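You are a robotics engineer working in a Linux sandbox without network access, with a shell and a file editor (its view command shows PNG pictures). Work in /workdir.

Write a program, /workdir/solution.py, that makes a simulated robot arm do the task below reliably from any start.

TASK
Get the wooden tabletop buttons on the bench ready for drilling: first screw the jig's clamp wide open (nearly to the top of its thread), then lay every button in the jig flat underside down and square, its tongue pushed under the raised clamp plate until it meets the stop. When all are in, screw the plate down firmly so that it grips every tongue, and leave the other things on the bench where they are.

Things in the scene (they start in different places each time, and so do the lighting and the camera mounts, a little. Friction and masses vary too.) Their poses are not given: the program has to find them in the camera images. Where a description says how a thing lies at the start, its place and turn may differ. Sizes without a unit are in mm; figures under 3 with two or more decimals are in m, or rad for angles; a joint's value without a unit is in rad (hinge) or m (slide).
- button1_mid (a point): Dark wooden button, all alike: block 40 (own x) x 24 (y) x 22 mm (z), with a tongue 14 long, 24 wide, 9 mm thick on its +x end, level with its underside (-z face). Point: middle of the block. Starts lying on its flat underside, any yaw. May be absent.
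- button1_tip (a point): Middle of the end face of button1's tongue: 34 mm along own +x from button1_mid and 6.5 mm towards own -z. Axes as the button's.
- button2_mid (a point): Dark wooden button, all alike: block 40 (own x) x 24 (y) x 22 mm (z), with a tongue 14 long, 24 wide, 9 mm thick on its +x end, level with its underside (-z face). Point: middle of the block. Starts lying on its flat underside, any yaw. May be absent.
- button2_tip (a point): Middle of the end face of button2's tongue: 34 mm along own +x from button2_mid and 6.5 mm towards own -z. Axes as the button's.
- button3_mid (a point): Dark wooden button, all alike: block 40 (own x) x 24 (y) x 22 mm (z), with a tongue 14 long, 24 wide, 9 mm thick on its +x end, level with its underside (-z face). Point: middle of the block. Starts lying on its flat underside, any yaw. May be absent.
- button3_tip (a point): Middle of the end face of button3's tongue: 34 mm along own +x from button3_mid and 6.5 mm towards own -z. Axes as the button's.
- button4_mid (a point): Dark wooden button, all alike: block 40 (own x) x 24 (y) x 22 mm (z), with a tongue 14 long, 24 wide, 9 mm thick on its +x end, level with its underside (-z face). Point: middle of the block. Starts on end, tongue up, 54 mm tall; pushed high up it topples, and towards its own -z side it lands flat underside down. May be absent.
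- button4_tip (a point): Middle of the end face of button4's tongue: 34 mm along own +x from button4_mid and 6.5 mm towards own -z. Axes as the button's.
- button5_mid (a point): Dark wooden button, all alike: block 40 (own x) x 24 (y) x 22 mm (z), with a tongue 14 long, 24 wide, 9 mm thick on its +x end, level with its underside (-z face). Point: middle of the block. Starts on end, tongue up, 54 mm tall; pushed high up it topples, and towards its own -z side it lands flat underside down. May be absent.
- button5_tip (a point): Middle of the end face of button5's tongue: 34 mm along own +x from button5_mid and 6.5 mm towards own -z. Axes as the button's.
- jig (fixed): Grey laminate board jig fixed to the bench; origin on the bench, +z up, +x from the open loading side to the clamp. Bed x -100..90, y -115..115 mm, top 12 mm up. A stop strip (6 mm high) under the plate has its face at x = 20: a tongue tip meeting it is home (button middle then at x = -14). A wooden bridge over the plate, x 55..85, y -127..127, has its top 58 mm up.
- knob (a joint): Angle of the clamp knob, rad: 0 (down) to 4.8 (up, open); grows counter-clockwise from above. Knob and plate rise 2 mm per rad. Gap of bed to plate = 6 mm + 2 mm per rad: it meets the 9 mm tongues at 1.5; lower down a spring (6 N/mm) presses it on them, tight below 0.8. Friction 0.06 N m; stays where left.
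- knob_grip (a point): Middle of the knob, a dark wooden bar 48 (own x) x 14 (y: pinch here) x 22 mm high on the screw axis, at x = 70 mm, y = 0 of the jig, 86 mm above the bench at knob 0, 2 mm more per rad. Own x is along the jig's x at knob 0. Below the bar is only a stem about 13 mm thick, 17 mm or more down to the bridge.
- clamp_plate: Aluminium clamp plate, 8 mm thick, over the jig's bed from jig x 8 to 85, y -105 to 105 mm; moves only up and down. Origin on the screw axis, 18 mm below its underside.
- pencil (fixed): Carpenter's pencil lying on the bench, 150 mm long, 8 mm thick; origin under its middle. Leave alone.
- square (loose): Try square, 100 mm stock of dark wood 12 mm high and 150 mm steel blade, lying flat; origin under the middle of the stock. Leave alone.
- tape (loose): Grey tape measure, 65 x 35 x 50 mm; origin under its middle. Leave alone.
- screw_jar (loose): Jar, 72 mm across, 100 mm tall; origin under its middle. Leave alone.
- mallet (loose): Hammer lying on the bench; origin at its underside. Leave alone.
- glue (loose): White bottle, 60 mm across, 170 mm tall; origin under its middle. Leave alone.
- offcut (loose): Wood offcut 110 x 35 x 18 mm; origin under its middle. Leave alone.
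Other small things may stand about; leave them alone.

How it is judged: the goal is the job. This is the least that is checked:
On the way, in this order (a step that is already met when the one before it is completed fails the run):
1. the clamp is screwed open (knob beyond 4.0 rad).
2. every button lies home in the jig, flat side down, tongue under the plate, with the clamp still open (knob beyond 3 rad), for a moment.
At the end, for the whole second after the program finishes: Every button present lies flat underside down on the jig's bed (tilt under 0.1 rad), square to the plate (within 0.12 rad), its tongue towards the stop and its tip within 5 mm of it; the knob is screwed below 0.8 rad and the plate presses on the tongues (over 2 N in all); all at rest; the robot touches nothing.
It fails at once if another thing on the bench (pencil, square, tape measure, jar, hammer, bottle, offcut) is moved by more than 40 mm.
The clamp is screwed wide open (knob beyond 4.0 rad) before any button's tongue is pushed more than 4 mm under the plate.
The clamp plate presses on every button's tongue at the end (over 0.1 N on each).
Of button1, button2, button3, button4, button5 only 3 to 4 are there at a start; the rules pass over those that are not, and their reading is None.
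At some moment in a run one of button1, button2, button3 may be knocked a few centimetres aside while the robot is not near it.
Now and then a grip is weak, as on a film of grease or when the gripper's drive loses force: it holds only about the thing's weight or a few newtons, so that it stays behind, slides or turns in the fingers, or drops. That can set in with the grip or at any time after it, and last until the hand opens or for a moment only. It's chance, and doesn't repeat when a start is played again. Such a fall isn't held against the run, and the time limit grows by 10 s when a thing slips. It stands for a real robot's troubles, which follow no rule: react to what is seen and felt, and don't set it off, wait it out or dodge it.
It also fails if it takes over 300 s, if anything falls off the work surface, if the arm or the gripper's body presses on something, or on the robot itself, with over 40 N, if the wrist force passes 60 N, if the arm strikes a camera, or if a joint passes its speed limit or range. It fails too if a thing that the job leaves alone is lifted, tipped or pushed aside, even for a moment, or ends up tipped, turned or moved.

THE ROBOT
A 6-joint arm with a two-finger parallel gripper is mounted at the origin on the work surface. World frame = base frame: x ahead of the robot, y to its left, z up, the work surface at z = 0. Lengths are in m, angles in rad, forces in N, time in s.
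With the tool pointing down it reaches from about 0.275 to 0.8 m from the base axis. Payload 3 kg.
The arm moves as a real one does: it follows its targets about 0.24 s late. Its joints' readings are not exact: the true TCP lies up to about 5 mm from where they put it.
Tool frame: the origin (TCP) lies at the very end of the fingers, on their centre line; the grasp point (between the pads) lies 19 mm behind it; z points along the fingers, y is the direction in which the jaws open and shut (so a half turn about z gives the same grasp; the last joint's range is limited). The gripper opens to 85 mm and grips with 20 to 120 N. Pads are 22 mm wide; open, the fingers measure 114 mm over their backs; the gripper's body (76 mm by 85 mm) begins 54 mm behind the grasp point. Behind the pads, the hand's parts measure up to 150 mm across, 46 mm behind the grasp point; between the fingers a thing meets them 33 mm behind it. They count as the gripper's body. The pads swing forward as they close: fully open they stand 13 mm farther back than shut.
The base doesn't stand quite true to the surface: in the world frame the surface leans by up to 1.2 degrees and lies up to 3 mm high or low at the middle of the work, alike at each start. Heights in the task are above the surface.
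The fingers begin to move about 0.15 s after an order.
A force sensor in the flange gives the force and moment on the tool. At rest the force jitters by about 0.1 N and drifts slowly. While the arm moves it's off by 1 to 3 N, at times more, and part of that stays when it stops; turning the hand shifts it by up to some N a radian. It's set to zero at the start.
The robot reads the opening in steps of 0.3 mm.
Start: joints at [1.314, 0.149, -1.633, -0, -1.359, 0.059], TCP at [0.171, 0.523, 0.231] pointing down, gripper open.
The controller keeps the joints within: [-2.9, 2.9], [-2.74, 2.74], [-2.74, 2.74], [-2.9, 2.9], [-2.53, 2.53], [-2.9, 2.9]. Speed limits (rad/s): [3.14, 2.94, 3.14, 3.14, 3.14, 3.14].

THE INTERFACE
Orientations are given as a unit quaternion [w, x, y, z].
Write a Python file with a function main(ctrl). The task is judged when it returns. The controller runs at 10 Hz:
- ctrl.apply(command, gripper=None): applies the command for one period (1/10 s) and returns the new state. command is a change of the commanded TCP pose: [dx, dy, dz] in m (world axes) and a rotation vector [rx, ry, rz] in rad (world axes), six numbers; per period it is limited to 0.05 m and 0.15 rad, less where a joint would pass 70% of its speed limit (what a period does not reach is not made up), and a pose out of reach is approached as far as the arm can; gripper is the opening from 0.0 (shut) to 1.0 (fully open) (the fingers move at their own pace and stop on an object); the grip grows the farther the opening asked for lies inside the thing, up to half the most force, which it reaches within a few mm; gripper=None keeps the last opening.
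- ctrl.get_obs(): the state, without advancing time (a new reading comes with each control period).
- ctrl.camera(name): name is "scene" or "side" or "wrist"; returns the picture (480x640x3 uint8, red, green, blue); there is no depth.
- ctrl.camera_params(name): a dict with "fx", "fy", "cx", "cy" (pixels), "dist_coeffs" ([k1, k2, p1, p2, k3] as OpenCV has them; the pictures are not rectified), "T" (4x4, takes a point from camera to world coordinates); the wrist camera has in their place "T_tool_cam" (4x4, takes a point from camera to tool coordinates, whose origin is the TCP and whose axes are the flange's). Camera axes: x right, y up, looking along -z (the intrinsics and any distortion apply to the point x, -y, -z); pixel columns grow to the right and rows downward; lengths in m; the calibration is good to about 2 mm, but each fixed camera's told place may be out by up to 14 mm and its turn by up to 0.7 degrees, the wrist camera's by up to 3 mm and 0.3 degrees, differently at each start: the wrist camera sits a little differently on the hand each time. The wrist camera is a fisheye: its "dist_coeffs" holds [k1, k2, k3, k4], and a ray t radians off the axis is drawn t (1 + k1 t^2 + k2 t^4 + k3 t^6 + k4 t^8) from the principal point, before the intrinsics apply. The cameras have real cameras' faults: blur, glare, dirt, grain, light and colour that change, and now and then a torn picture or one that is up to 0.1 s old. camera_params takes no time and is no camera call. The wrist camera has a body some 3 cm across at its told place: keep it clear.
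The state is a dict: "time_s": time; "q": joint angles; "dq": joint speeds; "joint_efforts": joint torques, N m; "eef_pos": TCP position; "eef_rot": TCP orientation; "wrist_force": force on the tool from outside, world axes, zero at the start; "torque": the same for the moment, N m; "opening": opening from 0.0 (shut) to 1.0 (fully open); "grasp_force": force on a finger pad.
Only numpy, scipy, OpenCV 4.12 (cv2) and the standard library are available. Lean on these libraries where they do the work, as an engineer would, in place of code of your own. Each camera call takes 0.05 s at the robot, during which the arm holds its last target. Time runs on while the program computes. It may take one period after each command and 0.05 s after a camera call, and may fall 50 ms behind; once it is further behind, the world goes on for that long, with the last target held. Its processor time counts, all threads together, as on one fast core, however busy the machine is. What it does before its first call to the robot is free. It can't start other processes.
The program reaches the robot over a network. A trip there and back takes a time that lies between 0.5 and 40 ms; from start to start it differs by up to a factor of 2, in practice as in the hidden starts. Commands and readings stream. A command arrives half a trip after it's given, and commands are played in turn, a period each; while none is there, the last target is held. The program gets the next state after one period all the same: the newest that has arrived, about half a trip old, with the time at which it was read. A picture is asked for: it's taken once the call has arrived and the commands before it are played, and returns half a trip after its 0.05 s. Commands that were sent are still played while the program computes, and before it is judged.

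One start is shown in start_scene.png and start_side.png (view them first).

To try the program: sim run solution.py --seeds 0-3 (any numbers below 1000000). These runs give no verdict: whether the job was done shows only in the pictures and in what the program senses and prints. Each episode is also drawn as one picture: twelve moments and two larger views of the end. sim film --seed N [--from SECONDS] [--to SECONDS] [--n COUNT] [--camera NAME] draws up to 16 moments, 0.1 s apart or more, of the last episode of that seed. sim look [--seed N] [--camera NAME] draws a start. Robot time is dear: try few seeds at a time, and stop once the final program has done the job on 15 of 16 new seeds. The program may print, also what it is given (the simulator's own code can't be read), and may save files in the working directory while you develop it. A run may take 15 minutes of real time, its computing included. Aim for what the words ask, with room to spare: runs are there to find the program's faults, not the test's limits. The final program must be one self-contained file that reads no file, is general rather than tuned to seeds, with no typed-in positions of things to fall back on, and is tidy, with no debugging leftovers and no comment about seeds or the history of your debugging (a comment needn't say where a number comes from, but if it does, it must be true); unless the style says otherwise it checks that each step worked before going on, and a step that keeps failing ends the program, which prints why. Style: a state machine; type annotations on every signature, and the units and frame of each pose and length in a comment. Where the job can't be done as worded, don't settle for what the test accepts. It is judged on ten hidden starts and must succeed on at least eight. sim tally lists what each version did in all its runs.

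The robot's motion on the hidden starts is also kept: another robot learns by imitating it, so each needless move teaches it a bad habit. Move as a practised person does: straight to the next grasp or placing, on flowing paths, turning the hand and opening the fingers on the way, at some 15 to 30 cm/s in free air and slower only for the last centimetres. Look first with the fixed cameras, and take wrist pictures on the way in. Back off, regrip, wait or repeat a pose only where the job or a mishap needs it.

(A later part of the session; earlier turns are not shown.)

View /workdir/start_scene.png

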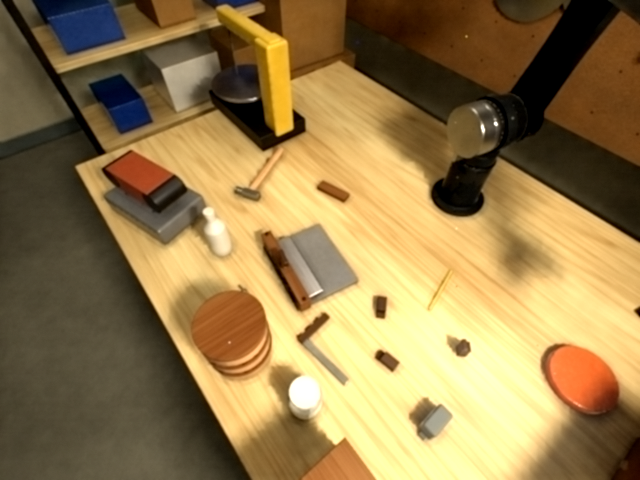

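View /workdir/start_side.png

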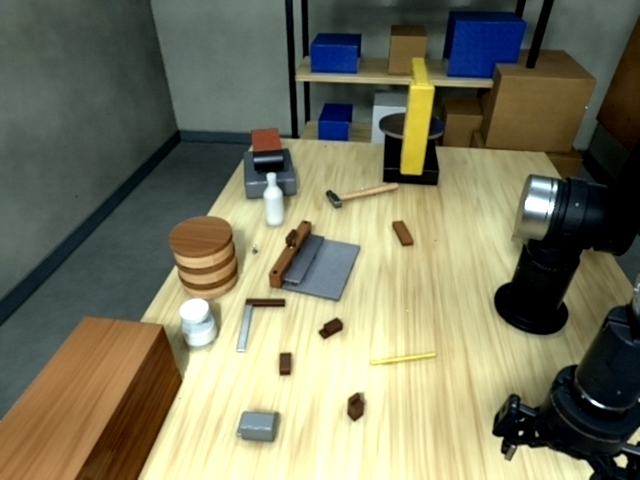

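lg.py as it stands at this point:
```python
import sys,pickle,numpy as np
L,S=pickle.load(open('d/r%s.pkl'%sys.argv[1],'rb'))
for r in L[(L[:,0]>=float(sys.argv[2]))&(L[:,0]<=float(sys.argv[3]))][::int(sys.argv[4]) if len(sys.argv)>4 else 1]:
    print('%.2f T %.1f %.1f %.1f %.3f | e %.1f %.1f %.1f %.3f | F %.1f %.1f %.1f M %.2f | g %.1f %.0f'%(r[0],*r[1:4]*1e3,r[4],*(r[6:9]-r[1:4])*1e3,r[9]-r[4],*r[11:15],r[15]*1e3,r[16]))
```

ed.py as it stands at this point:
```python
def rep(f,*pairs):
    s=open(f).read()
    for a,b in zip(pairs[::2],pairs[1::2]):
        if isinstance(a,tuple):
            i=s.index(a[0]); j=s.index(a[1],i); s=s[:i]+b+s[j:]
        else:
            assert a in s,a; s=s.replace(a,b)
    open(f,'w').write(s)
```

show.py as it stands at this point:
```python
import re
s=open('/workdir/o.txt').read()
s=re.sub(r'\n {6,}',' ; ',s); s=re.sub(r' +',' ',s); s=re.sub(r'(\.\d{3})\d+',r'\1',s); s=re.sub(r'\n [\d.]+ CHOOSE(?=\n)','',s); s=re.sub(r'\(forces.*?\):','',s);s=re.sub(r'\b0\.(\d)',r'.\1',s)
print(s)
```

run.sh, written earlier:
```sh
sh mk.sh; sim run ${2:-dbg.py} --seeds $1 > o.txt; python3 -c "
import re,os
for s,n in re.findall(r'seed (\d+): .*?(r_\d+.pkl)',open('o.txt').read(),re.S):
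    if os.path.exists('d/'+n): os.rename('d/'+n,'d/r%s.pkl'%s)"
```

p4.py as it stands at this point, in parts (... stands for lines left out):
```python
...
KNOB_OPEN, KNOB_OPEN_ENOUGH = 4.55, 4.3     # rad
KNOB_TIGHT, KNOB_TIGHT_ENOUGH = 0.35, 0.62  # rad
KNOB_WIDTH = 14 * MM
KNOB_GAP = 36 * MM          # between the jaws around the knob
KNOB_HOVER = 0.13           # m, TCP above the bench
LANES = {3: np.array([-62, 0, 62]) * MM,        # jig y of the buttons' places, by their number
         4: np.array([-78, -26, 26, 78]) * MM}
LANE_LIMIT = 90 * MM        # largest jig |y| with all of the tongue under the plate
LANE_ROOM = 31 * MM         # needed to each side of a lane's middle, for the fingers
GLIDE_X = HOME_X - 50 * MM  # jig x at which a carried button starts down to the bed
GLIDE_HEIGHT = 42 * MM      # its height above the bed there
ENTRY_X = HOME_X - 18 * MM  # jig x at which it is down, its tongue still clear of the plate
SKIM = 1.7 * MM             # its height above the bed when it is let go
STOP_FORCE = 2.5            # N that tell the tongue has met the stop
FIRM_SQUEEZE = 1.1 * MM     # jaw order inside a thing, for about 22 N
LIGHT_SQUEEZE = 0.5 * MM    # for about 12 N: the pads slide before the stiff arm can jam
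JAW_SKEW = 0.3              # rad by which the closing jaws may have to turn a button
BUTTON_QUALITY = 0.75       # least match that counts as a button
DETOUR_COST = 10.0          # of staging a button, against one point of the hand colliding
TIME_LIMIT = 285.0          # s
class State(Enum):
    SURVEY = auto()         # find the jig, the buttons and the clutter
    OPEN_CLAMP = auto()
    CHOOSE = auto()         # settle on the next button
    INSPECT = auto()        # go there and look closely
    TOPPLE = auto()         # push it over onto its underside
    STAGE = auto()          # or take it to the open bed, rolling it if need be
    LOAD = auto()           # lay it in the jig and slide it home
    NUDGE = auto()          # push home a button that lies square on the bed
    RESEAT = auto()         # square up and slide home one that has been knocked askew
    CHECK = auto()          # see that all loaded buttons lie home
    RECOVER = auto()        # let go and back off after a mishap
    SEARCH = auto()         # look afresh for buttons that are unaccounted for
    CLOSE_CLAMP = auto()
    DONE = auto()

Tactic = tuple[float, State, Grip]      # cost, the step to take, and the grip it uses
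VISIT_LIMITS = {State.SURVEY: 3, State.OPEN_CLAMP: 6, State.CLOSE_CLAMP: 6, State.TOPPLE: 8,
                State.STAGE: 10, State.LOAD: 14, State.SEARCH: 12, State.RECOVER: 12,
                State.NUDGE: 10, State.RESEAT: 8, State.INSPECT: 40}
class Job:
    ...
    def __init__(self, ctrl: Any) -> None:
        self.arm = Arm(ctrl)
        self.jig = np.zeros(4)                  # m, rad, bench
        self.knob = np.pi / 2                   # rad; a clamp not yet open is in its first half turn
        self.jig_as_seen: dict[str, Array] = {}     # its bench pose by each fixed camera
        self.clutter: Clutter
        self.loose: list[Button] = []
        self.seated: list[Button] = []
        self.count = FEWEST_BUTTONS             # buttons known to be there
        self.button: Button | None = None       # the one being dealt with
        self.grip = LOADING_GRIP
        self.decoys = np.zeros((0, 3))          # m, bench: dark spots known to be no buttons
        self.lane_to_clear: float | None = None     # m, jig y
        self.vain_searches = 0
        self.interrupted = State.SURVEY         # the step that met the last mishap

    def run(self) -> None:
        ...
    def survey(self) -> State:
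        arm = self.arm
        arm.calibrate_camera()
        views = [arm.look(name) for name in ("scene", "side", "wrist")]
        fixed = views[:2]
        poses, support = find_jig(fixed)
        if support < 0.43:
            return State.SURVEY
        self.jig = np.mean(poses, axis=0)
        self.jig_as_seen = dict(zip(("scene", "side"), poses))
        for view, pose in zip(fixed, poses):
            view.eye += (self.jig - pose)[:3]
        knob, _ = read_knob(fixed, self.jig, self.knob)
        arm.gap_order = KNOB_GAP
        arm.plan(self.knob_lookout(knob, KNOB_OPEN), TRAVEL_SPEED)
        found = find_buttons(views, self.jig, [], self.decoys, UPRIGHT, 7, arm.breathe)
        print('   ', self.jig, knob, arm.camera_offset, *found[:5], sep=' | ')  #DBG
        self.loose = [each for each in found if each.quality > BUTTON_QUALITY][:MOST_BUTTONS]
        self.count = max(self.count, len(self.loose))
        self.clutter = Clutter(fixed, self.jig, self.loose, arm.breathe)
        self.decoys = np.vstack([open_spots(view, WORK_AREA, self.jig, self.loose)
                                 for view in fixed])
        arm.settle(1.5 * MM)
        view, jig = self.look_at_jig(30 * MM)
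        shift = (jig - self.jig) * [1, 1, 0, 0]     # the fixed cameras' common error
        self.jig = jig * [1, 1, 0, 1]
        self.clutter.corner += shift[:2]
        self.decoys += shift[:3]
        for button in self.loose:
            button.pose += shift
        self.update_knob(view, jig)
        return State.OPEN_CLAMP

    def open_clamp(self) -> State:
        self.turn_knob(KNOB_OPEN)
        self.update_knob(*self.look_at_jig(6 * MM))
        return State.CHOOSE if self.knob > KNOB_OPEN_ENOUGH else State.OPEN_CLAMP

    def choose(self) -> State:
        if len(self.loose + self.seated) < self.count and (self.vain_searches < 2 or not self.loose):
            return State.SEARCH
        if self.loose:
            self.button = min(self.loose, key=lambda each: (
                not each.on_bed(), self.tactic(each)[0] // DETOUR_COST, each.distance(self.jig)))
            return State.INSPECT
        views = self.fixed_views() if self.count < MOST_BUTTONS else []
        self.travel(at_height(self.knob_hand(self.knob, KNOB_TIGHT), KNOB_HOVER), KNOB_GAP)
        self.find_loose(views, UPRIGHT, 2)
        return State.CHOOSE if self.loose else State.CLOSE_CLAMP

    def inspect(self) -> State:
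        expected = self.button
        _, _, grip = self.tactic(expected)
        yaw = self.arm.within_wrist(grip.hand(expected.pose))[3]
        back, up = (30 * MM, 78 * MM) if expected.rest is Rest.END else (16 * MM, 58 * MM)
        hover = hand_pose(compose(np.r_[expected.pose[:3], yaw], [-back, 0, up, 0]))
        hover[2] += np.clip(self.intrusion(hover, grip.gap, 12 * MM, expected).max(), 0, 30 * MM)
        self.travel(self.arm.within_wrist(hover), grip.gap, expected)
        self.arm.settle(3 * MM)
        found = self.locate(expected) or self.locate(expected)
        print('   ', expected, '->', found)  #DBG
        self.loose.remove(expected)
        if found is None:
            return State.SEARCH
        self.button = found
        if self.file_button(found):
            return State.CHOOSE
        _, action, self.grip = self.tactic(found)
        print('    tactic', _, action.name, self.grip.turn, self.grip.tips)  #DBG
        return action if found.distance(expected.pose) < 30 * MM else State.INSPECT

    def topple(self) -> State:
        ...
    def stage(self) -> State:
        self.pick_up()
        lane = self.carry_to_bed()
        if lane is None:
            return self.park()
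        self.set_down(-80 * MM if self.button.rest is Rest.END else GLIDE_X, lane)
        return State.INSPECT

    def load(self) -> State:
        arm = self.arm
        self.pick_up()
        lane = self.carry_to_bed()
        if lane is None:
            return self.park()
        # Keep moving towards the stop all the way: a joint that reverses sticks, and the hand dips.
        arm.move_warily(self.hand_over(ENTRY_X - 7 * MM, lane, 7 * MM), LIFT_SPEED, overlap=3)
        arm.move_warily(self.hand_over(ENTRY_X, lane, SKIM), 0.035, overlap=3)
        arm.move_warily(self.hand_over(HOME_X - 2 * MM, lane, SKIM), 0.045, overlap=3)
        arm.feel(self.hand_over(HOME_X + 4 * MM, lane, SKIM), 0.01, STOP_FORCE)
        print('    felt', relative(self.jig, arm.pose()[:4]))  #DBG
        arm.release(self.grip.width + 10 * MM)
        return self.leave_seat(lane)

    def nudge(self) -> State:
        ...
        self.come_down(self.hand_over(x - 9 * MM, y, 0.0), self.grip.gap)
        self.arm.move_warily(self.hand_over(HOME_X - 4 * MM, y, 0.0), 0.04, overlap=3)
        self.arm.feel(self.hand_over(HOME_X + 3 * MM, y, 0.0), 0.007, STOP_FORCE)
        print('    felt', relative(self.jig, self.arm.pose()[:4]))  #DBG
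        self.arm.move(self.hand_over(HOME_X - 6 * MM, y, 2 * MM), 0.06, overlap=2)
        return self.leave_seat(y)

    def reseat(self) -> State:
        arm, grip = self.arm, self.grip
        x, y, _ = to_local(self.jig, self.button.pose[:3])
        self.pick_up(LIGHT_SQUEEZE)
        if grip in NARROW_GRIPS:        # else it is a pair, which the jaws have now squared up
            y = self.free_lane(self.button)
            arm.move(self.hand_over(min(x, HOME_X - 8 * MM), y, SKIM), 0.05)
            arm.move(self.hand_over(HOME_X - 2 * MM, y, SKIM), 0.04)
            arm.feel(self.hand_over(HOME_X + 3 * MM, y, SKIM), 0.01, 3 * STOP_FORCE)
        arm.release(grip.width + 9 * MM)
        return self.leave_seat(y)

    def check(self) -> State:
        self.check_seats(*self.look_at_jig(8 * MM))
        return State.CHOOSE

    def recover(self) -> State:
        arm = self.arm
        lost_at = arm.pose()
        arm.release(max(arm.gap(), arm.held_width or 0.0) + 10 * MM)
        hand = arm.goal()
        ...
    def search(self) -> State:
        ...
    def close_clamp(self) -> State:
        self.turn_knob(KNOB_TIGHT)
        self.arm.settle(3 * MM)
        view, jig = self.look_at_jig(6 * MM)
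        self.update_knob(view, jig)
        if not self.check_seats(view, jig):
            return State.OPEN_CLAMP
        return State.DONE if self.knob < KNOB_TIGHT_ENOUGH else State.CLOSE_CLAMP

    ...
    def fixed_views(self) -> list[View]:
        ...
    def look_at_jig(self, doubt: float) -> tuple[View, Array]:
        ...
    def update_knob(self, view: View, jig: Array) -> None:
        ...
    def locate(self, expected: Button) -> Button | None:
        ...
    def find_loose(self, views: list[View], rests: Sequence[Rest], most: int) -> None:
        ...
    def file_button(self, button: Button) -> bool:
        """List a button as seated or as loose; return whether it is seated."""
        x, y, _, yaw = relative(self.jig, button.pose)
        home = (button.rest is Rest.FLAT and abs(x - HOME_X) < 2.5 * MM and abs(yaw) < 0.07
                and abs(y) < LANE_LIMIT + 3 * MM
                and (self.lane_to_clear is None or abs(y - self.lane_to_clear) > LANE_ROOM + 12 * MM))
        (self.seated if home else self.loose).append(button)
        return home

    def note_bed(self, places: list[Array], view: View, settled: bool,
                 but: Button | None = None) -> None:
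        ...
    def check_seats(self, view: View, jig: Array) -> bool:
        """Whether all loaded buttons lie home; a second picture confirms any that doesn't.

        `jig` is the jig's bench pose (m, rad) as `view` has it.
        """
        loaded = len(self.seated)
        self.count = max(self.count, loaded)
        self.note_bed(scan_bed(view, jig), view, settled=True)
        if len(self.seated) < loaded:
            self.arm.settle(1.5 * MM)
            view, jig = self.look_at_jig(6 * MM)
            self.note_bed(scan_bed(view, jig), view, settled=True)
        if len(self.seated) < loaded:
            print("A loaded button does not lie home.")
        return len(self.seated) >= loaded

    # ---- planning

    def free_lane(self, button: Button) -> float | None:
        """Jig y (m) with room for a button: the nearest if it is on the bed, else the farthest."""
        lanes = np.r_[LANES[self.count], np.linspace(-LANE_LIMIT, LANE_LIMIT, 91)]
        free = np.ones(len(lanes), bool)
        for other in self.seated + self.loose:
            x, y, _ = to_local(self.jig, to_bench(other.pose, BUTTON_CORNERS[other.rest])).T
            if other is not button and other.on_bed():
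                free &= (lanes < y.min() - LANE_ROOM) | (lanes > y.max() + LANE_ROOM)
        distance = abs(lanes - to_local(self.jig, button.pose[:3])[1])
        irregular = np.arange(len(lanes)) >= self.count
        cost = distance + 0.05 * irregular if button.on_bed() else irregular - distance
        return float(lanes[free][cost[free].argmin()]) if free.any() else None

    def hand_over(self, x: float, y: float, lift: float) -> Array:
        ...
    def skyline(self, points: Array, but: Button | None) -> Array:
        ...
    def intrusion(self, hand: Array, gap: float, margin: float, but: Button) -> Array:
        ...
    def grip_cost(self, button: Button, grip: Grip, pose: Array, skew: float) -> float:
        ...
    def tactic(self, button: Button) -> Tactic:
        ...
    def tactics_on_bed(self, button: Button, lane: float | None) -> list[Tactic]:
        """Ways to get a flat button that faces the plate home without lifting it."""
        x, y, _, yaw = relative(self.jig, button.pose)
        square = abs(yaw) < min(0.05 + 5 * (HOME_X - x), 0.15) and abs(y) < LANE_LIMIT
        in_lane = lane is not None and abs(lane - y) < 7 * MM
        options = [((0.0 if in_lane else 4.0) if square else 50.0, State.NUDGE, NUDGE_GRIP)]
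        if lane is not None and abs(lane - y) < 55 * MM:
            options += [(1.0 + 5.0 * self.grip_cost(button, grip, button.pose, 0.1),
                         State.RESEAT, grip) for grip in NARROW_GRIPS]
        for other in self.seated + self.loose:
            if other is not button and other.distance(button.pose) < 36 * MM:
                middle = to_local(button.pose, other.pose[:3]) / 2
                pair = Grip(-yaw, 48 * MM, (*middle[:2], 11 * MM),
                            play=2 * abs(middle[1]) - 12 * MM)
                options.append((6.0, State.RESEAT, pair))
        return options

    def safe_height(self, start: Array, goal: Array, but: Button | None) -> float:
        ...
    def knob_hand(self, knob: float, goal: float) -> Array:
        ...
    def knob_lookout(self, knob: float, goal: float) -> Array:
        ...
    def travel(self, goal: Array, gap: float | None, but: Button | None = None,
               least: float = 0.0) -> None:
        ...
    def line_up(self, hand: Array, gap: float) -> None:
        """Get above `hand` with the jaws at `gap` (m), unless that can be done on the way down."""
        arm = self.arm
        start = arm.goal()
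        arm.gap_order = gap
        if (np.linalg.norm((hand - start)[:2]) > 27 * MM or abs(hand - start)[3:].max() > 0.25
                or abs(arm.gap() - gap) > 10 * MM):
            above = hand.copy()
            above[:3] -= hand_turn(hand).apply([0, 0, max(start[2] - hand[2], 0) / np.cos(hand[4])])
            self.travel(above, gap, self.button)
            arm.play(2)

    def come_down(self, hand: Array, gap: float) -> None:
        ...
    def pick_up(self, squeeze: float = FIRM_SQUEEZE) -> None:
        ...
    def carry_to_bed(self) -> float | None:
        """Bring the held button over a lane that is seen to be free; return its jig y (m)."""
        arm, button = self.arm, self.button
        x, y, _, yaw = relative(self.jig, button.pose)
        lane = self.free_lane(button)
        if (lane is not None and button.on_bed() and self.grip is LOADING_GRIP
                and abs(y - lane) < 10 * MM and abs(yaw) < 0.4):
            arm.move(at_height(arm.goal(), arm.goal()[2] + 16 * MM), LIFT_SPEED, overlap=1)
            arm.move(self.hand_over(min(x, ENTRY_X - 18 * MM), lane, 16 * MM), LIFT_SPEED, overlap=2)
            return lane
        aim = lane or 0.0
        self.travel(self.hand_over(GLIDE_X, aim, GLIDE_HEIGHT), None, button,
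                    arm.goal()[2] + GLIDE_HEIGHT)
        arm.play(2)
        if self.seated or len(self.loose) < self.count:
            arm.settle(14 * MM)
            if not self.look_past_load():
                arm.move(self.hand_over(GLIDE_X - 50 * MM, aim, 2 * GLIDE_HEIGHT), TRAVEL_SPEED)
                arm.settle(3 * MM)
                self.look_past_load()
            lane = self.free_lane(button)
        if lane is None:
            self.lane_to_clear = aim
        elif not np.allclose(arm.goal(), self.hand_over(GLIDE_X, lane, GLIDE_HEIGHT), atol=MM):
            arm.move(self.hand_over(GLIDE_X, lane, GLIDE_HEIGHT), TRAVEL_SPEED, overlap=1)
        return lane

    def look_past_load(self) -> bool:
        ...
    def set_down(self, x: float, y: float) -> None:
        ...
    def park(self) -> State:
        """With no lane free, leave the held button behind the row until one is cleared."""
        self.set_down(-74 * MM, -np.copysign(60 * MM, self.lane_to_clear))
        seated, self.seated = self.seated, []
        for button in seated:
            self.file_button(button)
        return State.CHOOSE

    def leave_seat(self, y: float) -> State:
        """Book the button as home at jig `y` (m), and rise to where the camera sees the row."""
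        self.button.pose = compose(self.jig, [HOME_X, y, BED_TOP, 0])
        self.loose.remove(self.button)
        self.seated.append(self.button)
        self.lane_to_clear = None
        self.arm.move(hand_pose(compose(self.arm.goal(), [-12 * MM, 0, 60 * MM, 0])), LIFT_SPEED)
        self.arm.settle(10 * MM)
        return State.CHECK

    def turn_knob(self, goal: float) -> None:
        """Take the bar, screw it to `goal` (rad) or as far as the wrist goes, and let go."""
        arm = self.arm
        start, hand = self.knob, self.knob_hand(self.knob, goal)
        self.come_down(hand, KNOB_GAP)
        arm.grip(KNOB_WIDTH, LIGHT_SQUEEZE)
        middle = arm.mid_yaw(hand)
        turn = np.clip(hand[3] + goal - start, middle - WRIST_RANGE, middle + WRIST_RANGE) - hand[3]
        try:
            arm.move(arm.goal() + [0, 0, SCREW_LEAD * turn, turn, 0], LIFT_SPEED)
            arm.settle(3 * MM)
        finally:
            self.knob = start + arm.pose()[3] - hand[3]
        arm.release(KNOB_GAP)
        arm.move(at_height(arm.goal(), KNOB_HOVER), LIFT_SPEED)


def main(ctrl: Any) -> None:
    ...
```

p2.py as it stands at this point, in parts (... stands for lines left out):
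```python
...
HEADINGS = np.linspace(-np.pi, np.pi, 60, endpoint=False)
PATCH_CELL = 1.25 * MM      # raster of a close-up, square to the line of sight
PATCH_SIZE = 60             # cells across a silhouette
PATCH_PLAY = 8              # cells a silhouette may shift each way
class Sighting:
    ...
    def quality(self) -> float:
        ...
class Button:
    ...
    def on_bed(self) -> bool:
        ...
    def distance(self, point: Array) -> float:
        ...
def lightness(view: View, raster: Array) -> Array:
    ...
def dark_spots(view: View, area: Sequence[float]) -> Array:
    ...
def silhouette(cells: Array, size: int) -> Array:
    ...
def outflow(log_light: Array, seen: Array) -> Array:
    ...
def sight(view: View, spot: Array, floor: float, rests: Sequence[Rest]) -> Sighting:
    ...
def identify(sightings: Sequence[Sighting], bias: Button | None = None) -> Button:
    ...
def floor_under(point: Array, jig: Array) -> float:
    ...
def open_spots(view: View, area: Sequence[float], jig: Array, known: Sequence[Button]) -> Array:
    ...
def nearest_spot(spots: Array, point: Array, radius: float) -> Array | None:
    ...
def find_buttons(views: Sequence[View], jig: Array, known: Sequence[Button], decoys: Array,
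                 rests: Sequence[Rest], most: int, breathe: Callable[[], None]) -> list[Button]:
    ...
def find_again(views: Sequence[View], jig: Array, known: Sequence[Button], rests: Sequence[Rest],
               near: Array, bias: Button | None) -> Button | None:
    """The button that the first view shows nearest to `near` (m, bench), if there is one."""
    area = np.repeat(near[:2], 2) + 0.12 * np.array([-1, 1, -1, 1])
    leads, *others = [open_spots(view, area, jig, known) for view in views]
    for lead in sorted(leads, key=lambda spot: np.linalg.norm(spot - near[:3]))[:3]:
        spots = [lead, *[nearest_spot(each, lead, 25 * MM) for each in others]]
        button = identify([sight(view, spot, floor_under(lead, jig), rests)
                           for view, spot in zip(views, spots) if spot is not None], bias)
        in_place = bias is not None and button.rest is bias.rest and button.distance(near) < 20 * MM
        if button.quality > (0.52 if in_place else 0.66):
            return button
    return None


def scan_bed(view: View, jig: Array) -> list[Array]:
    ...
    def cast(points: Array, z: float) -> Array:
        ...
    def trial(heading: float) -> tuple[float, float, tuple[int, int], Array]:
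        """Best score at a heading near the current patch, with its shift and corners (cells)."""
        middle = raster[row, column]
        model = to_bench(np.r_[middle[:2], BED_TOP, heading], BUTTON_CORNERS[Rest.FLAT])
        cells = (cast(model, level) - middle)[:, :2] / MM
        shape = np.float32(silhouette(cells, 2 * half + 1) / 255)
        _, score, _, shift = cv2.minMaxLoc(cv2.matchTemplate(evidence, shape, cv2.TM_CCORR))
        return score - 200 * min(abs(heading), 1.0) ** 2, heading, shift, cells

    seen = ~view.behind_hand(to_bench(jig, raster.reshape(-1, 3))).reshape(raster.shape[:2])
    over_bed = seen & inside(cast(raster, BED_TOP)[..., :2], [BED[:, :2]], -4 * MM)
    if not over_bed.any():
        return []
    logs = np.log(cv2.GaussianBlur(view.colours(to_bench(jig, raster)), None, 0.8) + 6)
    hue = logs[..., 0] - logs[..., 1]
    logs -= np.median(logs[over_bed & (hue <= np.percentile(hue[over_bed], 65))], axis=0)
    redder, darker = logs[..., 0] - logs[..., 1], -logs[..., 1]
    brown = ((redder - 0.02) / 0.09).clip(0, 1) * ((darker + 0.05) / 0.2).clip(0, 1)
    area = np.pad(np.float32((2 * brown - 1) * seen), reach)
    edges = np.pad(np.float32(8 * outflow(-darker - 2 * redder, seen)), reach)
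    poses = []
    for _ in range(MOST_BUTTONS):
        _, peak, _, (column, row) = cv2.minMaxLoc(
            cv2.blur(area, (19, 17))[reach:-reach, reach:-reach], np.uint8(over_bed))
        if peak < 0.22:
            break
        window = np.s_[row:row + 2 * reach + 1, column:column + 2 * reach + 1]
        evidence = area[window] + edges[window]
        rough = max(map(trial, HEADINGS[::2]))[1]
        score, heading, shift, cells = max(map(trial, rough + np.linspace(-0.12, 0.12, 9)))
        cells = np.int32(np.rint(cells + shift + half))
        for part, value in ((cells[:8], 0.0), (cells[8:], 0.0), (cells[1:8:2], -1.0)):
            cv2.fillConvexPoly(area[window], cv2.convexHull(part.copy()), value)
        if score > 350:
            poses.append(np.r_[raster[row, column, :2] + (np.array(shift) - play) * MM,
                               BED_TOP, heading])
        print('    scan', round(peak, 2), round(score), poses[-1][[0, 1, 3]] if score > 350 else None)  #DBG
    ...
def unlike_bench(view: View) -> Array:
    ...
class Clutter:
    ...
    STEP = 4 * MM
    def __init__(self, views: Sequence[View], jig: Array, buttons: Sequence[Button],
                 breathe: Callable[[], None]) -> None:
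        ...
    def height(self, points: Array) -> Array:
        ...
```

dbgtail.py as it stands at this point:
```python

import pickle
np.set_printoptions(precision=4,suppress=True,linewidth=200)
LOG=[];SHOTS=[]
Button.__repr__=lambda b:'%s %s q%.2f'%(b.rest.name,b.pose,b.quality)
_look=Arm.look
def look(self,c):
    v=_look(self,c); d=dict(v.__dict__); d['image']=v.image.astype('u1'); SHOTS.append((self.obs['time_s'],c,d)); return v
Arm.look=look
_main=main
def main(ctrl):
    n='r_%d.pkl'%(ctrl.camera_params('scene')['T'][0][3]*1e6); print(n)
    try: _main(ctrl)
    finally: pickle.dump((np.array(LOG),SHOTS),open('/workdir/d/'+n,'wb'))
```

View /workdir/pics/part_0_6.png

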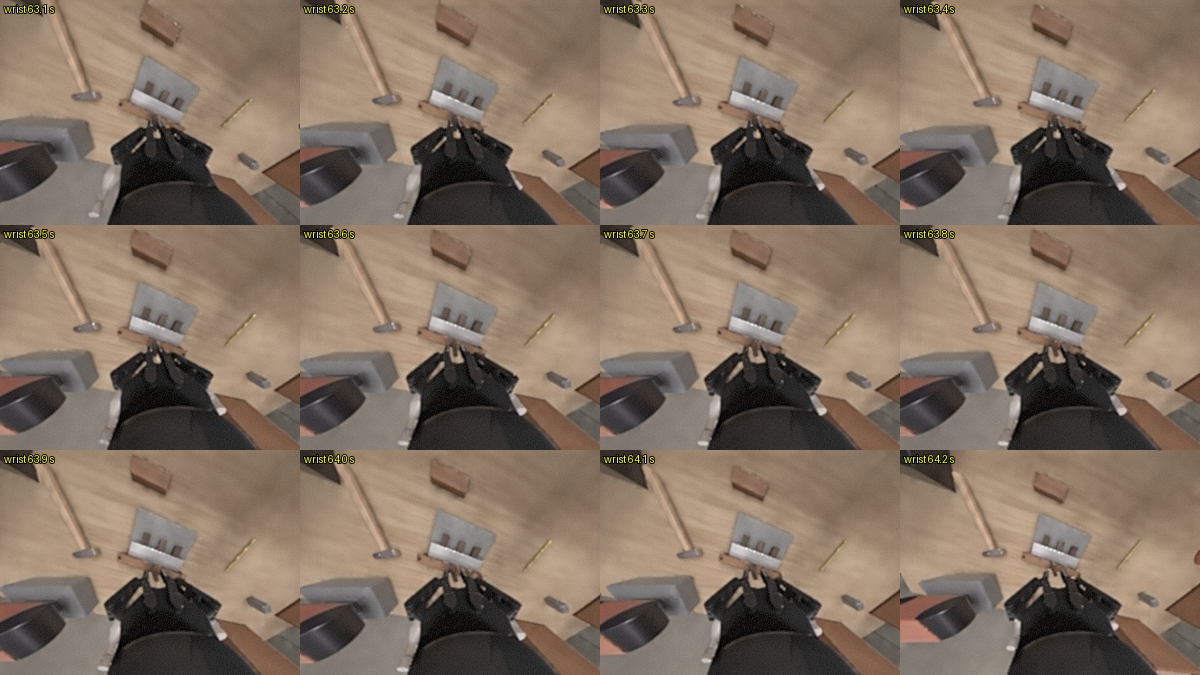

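```bash
cd /workdir; python3 lg.py 6 34.4 37.3; python3 - <<'E'
import pickle,cv2,numpy as np
L,S=pickle.load(open('d/r6.pkl','rb'))
g=lambda t:min((s for s in S if s[1]=='wrist'),key=lambda s:abs(s[0]-t))[2]['image']
cv2.imwrite('pics/a.png',np.hstack([cv2.resize(a,None,fx=5,fy=5,interpolation=cv2.INTER_CUBIC) for a in(g(64.6)[130:240,280:420],g(47.6)[115:225,310:450])])[...,::-1])
E
```

View /workdir/pics/a.png

```text
34.47 T 442.1 -213.7 22.7 -0.479 | e 0.7 0.5 1.2 -0.001 | F 1.9 -4.3 0.4 M 0.18 | g 27.4 0
34.57 T 442.1 -213.7 22.7 -0.479 | e 0.7 0.3 1.1 -0.000 | F 1.8 -1.8 5.4 M 0.18 | g 23.6 8
34.67 T 442.1 -213.7 22.7 -0.479 | e 0.6 0.2 1.1 -0.000 | F 2.1 -2.0 4.6 M 0.18 | g 23.6 8
34.77 T 442.0 -212.9 22.8 -0.467 | e 0.7 -0.7 1.1 -0.012 | F 1.9 -3.0 3.3 M 0.17 | g 23.6 8
34.87 T 441.8 -210.6 22.9 -0.432 | e 1.0 -3.1 0.9 -0.046 | F 1.5 -1.9 9.6 M 0.10 | g 23.6 8
34.97 T 441.3 -206.7 23.1 -0.374 | e 1.2 -7.1 0.3 -0.091 | F 3.3 -5.0 10.2 M 0.09 | g 23.6 9
35.07 T 440.7 -202.0 23.4 -0.304 | e 0.8 -11.6 -0.9 -0.133 | F 5.1 -6.3 11.9 M 0.12 | g 23.6 9
35.17 T 440.2 -197.3 23.7 -0.234 | e -0.5 -14.5 -2.7 -0.158 | F 3.9 -8.3 12.1 M 0.12 | g 23.6 10
35.27 T 439.6 -192.5 24.0 -0.165 | e -1.2 -15.7 -3.4 -0.170 | F 2.6 -9.5 11.2 M 0.14 | g 23.6 10
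35.37 T 439.2 -188.6 24.2 -0.106 | e -1.7 -15.1 -3.7 -0.164 | F 2.6 -8.0 8.5 M 0.11 | g 23.6 9
35.47 T 438.9 -186.3 24.4 -0.071 | e -2.3 -12.9 -3.8 -0.135 | F 2.4 -7.4 6.7 M 0.13 | g 23.6 9
35.57 T 438.8 -185.5 24.4 -0.060 | e -3.1 -9.8 -3.9 -0.092 | F 2.9 -7.0 4.4 M 0.13 | g 23.6 9
35.67 T 439.3 -185.5 24.4 -0.060 | e -4.1 -6.9 -3.8 -0.053 | F 2.1 -6.5 2.9 M 0.15 | g 23.6 9
35.77 T 440.8 -185.6 24.4 -0.060 | e -5.4 -4.3 -3.4 -0.028 | F 1.5 -3.7 -0.6 M 0.12 | g 23.6 8
35.87 T 442.8 -185.7 24.4 -0.060 | e -6.0 -2.2 -2.2 -0.013 | F 1.8 -3.5 -0.4 M 0.13 | g 23.6 8
35.97 T 444.3 -185.8 24.4 -0.060 | e -6.8 -0.6 -2.1 -0.006 | F 1.5 -3.4 -0.6 M 0.12 | g 23.6 8
36.07 T 444.8 -185.8 24.4 -0.060 | e -6.4 0.4 -1.8 -0.002 | F 0.6 -3.0 -0.4 M 0.11 | g 23.6 8
36.17 T 445.0 -185.9 24.4 -0.060 | e -3.1 0.0 0.3 0.000 | F 1.6 -3.5 -0.3 M 0.13 | g 23.6 8
36.27 T 445.5 -185.9 24.4 -0.060 | e -0.7 -0.5 2.2 0.001 | F 0.3 -3.8 -2.8 M 0.11 | g 23.6 8
36.37 T 446.3 -185.9 24.4 -0.060 | e -0.7 -0.6 2.2 0.001 | F 1.3 -4.1 -0.8 M 0.11 | g 23.6 8
36.47 T 447.3 -186.0 24.4 -0.060 | e -0.8 -0.5 1.8 0.001 | F -0.9 -3.6 2.9 M 0.10 | g 23.6 9
36.57 T 448.3 -186.1 24.4 -0.060 | e -1.2 -0.2 1.3 0.001 | F -0.3 -4.0 2.5 M 0.10 | g 23.6 9
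36.67 T 449.1 -186.1 24.4 -0.060 | e -2.0 0.1 0.9 0.001 | F -2.0 -4.9 3.5 M 0.12 | g 23.6 9
36.77 T 449.6 -186.1 24.4 -0.060 | e -2.3 0.1 0.5 0.002 | F -3.8 -4.9 3.9 M 0.09 | g 23.6 9
36.87 T 449.8 -186.1 24.4 -0.060 | e -2.2 0.2 0.2 0.002 | F -5.7 -5.2 3.5 M 0.08 | g 23.6 9
36.97 T 449.8 -186.1 24.4 -0.060 | e -2.1 0.2 0.0 0.002 | F -6.9 -5.2 3.9 M 0.08 | g 23.6 9
37.07 T 449.8 -186.1 24.4 -0.060 | e -1.5 0.3 0.1 0.002 | F 1.6 -4.0 0.0 M 0.13 | g 28.4 0
37.17 T 449.3 -186.1 26.9 -0.060 | e 0.1 0.3 -1.9 0.002 | F 1.2 -3.5 0.2 M 0.13 | g 33.0 0
37.27 T 447.8 -186.0 34.4 -0.060 | e 1.7 0.5 -9.3 0.001 | F 1.2 -3.8 -0.5 M 0.13 | g 33.0 0
```

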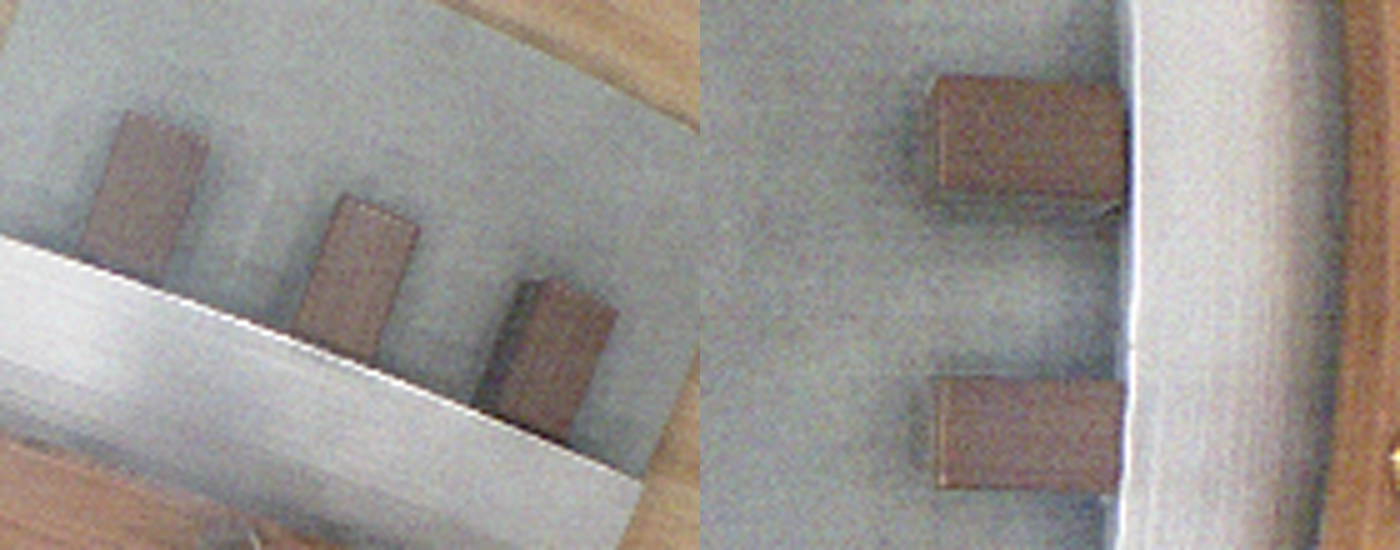

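```bash
cd /workdir; python3 - <<'E'
from ed import rep
rep('p4.py',
("    def reseat(","    def check(self"),'''    def reseat(self) -> State:
        arm, button, grip = self.arm, self.button, self.grip
        x, y, _ = to_local(self.jig, button.pose[:3])
        self.pick_up(LIGHT_SQUEEZE)
        self.to_reseat = [other for other in self.to_reseat if abs(other - y) > 12 * MM]
        if grip in NARROW_GRIPS:        # else it is a pair, which the jaws have now squared up
            # Stay short of the stop: a dragged button rides up in the pads and could land on it.
            x, y = min(x, HOME_X - 8 * MM), self.free_lane(button)
            arm.move(self.hand_over(x, y, MM), 0.04)
            arm.settle(1.5 * MM)
        arm.release(grip.width + 9 * MM)
        button.pose = compose(self.jig, [x, y, BED_TOP, 0])
        arm.move(at_height(arm.goal(), 50 * MM), LIFT_SPEED)
        return State.INSPECT

''',
"# square up and slide home one that has been knocked askew","# square up one that has been knocked askew, and drag it to a lane",
"        self.lane_to_clear: float | None = None     # m, jig y\n","        self.to_reseat: list[float] = []        # m, jig y of buttons that only look right\n",
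"""                and abs(y) < LANE_LIMIT + 3 * MM
                and (self.lane_to_clear is None or abs(y - self.lane_to_clear) > LANE_ROOM + 12 * MM))
""","""                and abs(y) < LANE_LIMIT + 3 * MM and not self.must_reseat(y))
""",
"    def free_lane(",'''    def must_reseat(self, y: float) -> bool:
        return any(abs(y - other) <= 12 * MM for other in self.to_reseat)

    def unseat(self, buttons: Sequence[Button]) -> None:
        """Have seated buttons drawn back and pushed home again."""
        self.to_reseat = [to_local(self.jig, each.pose[:3])[1] for each in buttons]
        self.loose += buttons
        self.seated = [each for each in self.seated if each not in buttons]

    def free_lane(''',
"0.15) and abs(y) < LANE_LIMIT\n","0.15) and abs(y) < LANE_LIMIT\n        square &= not self.must_reseat(y)\n",
"""        if lane is None:
            self.lane_to_clear = aim
        elif not np.allclose(arm.goal(), self.hand_over(GLIDE_X, lane, GLIDE_HEIGHT), atol=MM):
            arm.move(self.hand_over(GLIDE_X, lane, GLIDE_HEIGHT), TRAVEL_SPEED, overlap=1)
""","""        if lane is not None:
            start = self.hand_over(GLIDE_X, lane, GLIDE_HEIGHT)
            if not np.allclose(arm.goal(), start, atol=MM):
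                arm.move(start, TRAVEL_SPEED)
""",
("        self.set_down(-74","        return State.CHOOSE\n\n    def leave"),"""        def jig_y(button: Button) -> float:
            return to_local(self.jig, button.pose[:3])[1]

        row = [each for each in self.seated + self.loose if each.on_bed() and each is not self.button]
        stray = max(row, key=lambda each: abs(LANES[self.count] - jig_y(each)).min())
        self.set_down(-74 * MM, -np.copysign(60 * MM, jig_y(stray)))
        if stray in self.seated:
            self.unseat([stray])
""",
"        self.lane_to_clear = None\n","",
"""        self.update_knob(view, jig)
        if not self.check_seats(view, jig):
            return State.OPEN_CLAMP
        return State.DONE if self.knob < KNOB_TIGHT_ENOUGH else State.CLOSE_CLAMP
""","""        left_at = self.knob
        self.update_knob(view, jig)
        if self.knob > left_at + 0.25:
            print("The knob sprang back: a tongue must be lying high.")
            self.unseat(self.seated)
            return State.OPEN_CLAMP
        over_row = to_local(jig, view.eye)[0] < KNOB_X      # else the clamp and the hand hide it
        if over_row and not self.check_seats(view, jig):
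            return State.OPEN_CLAMP
        return State.DONE if self.knob < KNOB_TIGHT_ENOUGH else State.CLOSE_CLAMP
""",
"        found = self.locate(expected) or self.locate(expected)\n","""        found = self.locate(expected)
        if found is None:       # look past glare or dirt from a little farther back
            self.arm.move(hand_pose(compose(self.arm.goal(), [-25 * MM, 0, 25 * MM, 0])), LIFT_SPEED)
            self.arm.settle(3 * MM)
            found = self.locate(expected)
""",
"""        self.note_bed(scan_bed(view, jig), view, settled=True)
        if len(self.seated) < loaded:
            self.arm.settle(1.5 * MM)
            view, jig = self.look_at_jig(6 * MM)
            self.note_bed(scan_bed(view, jig), view, settled=True)
""","""        self.note_bed(scan_bed(view, jig), view, settled=True)
        if len(self.seated) < loaded:
            self.arm.settle(1.5 * MM)
            view, jig = self.look_at_jig(6 * MM)
            self.loose = [each for each in self.loose
                          if not each.on_bed() or each.rest is not Rest.FLAT]
            self.note_bed(scan_bed(view, jig), view, settled=False)
""",
"        self.come_down(hand, KNOB_GAP)\n","        arm.play(2)\n        self.come_down(hand, KNOB_GAP)\n")
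rep('p2.py',"""            poses.append(np.r_[raster[row, column, :2] + (np.array(shift) - play) * MM,
                               BED_TOP, heading])
""","""            pose = np.r_[raster[row, column, :2] + (np.array(shift) - play) * MM, BED_TOP, heading]
            fitted, _ = fit_outline(view, BUTTON[Rest.FLAT][:1], compose(jig, pose),
                                    [MM, MM, 0, 0.06], 2 * MM)
            poses.append(np.r_[pose[:3], (heading + fitted[3] - jig[3]) / 2])
""",
"print('    scan', round(peak, 2), round(score), poses[-1][[0, 1, 3]] if score > 350 else None)","print('    s%d' % score, '%.0f %.0f %.2f' % tuple(poses[-1][[0, 1, 3]] * [1e3, 1e3, 1]) if score > 350 else None)",
"""    for lead in sorted(leads, key=lambda spot: np.linalg.norm(spot - near[:3]))[:3]:
""","""    if bias is not None and nearest_spot(leads, near, 20 * MM) is None:
        leads = np.vstack([leads, to_bench(near, [5 * MM, 0, 16 * MM])])
    for lead in sorted(leads, key=lambda spot: np.linalg.norm(spot - near[:3]))[:3]:
""")
rep('dbgtail.py',"'%s %s q%.2f'%(b.rest.name,b.pose,b.quality)","'%s %.0f %.0f %.2f q%.2f'%(b.rest.name,*b.pose[:2]*1e3,b.pose[3],b.quality)")
rep('p4.py',"print('    tactic', _, action.name, self.grip.turn, self.grip.tips)","print('    cost', _)","print('    felt', relative(self.jig, arm.pose()[:4]))","print('    felt %.1f' % (relative(self.jig, arm.pose()[:4])[0] * 1e3))")
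E
sh run.sh 6,5,8,11 && python3 show.py
```

```text
seed 6: ran (63.33 s, 1.96 s of it while the program computed)
 peaks  {'wrist_N': 20.89, 'joint_speed': .53}
 printed:
 r_880443.pkl
 .0 SURVEY ; | [ .465 -.180 -0. -.053] | 1.163 | [ .000 -.000 .003] | END 512 214 1.15 q0.88 | FLAT 498 87 -.94 q0.83 | FLAT 642 221 -1.26 q0.81 | FLAT 571 434 1.05 q0.64 | FLAT 604 -15 -3.14 q0.61 ; jig [ .460 -.186 -.000 -.06 ] .64 ; knob 1.57 1.05 .62
 4.4 OPEN_CLAMP ; grip 13.7 10 ; knob 4.55 4.57 .74
 10.8 INSPECT ; support .61 FLAT 494 81 -.94 q0.83 -> FLAT 498 77 -.96 q0.66 ; cost .0
 13.5 LOAD ; grip 23.4 22 ; felt -14.6
 19.5 CHECK ; s1476 -14 -62 .00
 19.5 INSPECT ; support .55 END 507 208 1.15 q0.88 -> END 508 207 1.20 q0.56 ; cost .0
 22.1 TOPPLE
 23.2 INSPECT ; support .61 FLAT 519 236 1.20 q0.56 -> FLAT 520 235 1.16 q0.63 ; cost .0
 24.0 LOAD ; grip 23.4 22 ; s1221 -25 -24 -.59 ; felt -14.5
 31.6 CHECK ; s1816 -17 -27 -.43 ; s1589 -15 62 -.02
 31.6 INSPECT ; s1259 -13 63 .02 ; s1323 -17 -27 -.42 ; FLAT 442 -213 -.49 q0.00 -> FLAT 442 -213 -.48 q0.00 ; cost 1.0
 33.0 RESEAT ; grip 23.6 8
 36.9 INSPECT ; s1242 -23 -4 -.00 ; s1470 -14 63 -.03 ; FLAT 439 -185 -.06 q0.00 -> FLAT 438 -189 -.06 q0.00 ; cost .0
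 37.9 NUDGE ; felt [-.044 -.003 .020 .000]
 41.5 CHECK ; s722 -14 -3 -.02 ; s557 -14 62 -.03
 41.6 INSPECT ; surprise None ; support .46 FLAT 638 215 -1.26 q0.81 -> FLAT 640 210 -1.17 q0.52 ; cost 1.0
 45.6 LOAD ; grip 23.4 23 ; s1296 -14 63 .01 ; s946 -14 -1 -.01 ; felt -17.0
 53.5 CHECK ; s1692 -14 62 .01 ; s1498 -15 -62 -.02 ; s1400 -14 -2 -.05
 53.5 CHOOSE ; | END 432 -354 1.47 q0.67 | FLAT 244 -514 1.88 q0.59 | FLAT 161 554 -1.57 q0.29
 54.7 CLOSE_CLAMP ; grip 13.7 12 ; knob .37 .43 .66 ; s1378 -15 -1 .01 ; s1535 -14 63 .02 ; s1016 -14 -62 .00
 Done: all buttons lie home and the clamp is tight.
seed 5: stopped at 14.20 s: the arm or the gripper's body pressed on something with over 40 N (gripper body on bent2_c0) (14.2 s, .43 s of it while the program computed)
 peaks  {'wrist_N': 43.83, 'joint_speed': .41}
 printed:
 r_887019.pkl
 .0 SURVEY ; | [ .581 -.266 -0. -.089] | .661 | [-.000 -.000 -.000] | FLAT 352 365 -1.47 q0.91 | FLAT 535 259 -.84 q0.91 | FLAT 694 9 1.57 q0.88 | END 593 136 -.52 q0.86 | FLAT 692 102 -2.51 q0.72 ; jig [ .579 -.271 .000 -.101] .68 ; knob 1.57 .62 .75
 4.9 OPEN_CLAMP ; grip 13.7 11 ; knob 4.55 4.57 .69
 11.5 INSPECT ; support .72 FLAT 692 4 1.57 q0.88 -> FLAT 695 7 1.57 q0.82 ; cost .0
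 13.8 LOAD
 LOAD: the hand met something
 14.2 RECOVER
seed 8: ran (63.17 s, 2.02 s of it while the program computed)
 peaks  {'wrist_N': 20.06, 'joint_speed': .42}
 printed:
 r_914694.pkl
 .0 SURVEY ; | [ .637 -.139 0. .116] | 1.007 | [.001 .001 .001] | END 422 203 -.84 q0.89 | END 531 76 1.88 q0.86 | FLAT 430 296 .21 q0.86 | FLAT 484 13 -3.14 q0.82 | FLAT 642 56 -.21 q0.65 ; jig [ .634 -.132 .000 .118] .66 ; knob 1.57 .85 .71
 4.7 OPEN_CLAMP ; grip 13.7 10 ; knob 4.55 4.53 .73
 11.1 INSPECT ; support .69 FLAT 481 21 -3.14 q0.82 -> FLAT 483 21 -3.15 q0.81 ; cost .0
 13.3 LOAD ; grip 23.4 22 ; felt -13.1
 20.1 CHECK ; s1590 -15 -77 -.00
 20.2 INSPECT ; support .64 END 527 83 1.88 q0.86 -> END 530 82 1.91 q0.77 ; cost .0
 22.6 TOPPLE
 23.7 INSPECT ; support .69 FLAT 519 111 1.91 q0.77 -> FLAT 520 110 1.90 q0.81 ; cost .0
 24.6 LOAD ; grip 23.4 22 ; s1881 -14 -77 .01 ; felt -13.5
 31.2 CHECK ; s1699 -14 -78 .00 ; s1647 -15 -25 .01
 31.3 INSPECT ; support .73 END 418 211 -.84 q0.89 -> END 421 211 -.86 q0.84 ; cost .0
 34.0 TOPPLE
 35.1 INSPECT ; support .72 FLAT 441 187 -.86 q0.84 -> FLAT 441 187 -.86 q0.82 ; cost .0
 35.8 LOAD ; grip 23.4 22 ; s2155 -14 -77 .02 ; s1904 -14 -25 -.01 ; felt -14.4
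 42.4 CHECK ; s2170 -14 -77 .00 ; s1782 -14 -25 .00 ; s1747 -14 27 .00
 42.4 INSPECT ; surprise FLAT 434 361 -.10 q0.81 ; support .69 FLAT 427 303 .21 q0.86 -> FLAT 433 361 -.10 q0.86 ; cost .0
 45.1 INSPECT ; support .71 FLAT 433 361 -.10 q0.86 -> FLAT 432 360 -.08 q0.81 ; cost .0
 46.5 LOAD ; grip 23.4 22 ; s2456 -14 -77 .03 ; s2110 -14 -26 -.05 ; s1834 -14 27 -.03 ; felt -14.1
 53.5 CHECK ; s2462 -14 -77 -.02 ; s1830 -14 -26 -.03 ; s1606 -13 27 .02 ; s1565 -14 79 .01
 53.5 CHOOSE ; 
 54.0 CLOSE_CLAMP ; grip 13.7 11 ; knob .37 .35 .7 ; s1526 -14 -78 -.01 ; s1548 -15 -25 .01 ; s1717 -14 27 .01 ; s1903 -14 78 .01
 Done: all buttons lie home and the clamp is tight.
seed 11: ran (73.72 s, 2.69 s of it while the program computed)
 peaks  {'wrist_N': 20.83, 'joint_speed': .5}
 printed:
 r_870136.pkl
 .0 SURVEY ; | [ .411 -.219 -0. -.201] | .814 | [ .003 -.000 -.000] | FLAT 580 299 -2.72 q0.89 | END 672 185 .42 q0.88 | FLAT 536 112 1.26 q0.86 | END 432 190 -1.47 q0.85 | END 628 414 .31 q0.62 ; jig [ .404 -.216 .000 -.213] .68 ; knob 1.57 .74 .67
 4.6 OPEN_CLAMP ; grip 13.7 10 ; knob 4.55 4.57 .71
 11.1 INSPECT ; support .64 FLAT 529 116 1.26 q0.86 -> FLAT 533 115 1.22 q0.77 ; cost .0
 13.4 LOAD ; grip 23.4 22 ; felt -13.6
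 20.0 CHECK ; s1662 -15 -77 -.00
 20.0 INSPECT ; support .55 END 425 194 -1.47 q0.85 -> END 430 197 -1.53 q0.68 ; cost .0
 23.0 TOPPLE
 24.1 INSPECT ; support .65 FLAT 431 166 -1.53 q0.68 -> FLAT 431 166 -1.54 q0.78 ; cost .0
 25.0 LOAD ; grip 23.4 22 ; s1418 -15 -78 -.01 ; felt -14.9
 31.6 CHECK ; s1546 -15 -25 -.02 ; s1324 -14 -78 .01
 31.6 INSPECT ; surprise FLAT 614 311 -2.72 q0.77 ; support .68 FLAT 573 302 -2.72 q0.89 -> BACK 604 305 .37 q0.87 ; cost 22.233
 35.3 INSPECT ; surprise FLAT 616 309 -2.72 q0.80 ; support .61 BACK 604 305 .37 q0.87 -> FLAT 617 308 -2.77 q0.85 ; cost .0
 37.8 LOAD ; grip 23.4 22 ; s1708 -14 -78 .01 ; s1420 -14 -26 .00 ; felt -14.3
 47.3 CHECK ; s1656 -14 -78 .00 ; s1555 -14 26 .00 ; s1031 -14 -26 .01
 47.4 INSPECT ; support .47 END 665 188 .42 q0.88 -> END 670 185 .34 q0.68 ; cost 10.076
 50.1 STAGE ; grip 23.4 26 ; s2261 -14 -78 .02 ; s1550 -14 -27 -.02 ; s1318 -13 26 .01
 56.9 INSPECT ; support .53 END 343 -123 -.21 q0.68 -> END 341 -122 -.19 q0.66 ; cost .0
 57.8 TOPPLE
 58.9 INSPECT ; s2057 -15 -78 -.04 ; s1537 -14 -27 -.07 ; s2018 -51 79 .01 ; s1368 -14 26 -.02 ; FLAT 372 -128 -.19 q0.66 -> FLAT 371 -128 -.21 q0.00 ; cost .0
 59.5 NUDGE ; felt [-.044 .079 .020 .000]
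 64.0 CHECK ; s2025 -14 -78 -.00 ; s1478 -14 -27 -.04 ; s1455 -13 78 -.00 ; s1163 -13 26 .01
 64.1 CHOOSE ; 
 64.5 CLOSE_CLAMP ; grip 13.7 12 ; knob .37 .39 .69 ; s1446 -15 -79 -.02 ; s1478 -14 -26 -.01 ; s1192 -14 27 .02 ; s1568 -14 78 .01
 Done: all buttons lie home and the clamp is tight.
seed 5 drawn, picture: /workdir/pics/film_34_5.png
seed 6 drawn, picture: /workdir/pics/film_34_6.png
seed 8 drawn, picture: /workdir/pics/film_34_8.png
seed 11 drawn, picture: /workdir/pics/film_34_11.png
4 run
```

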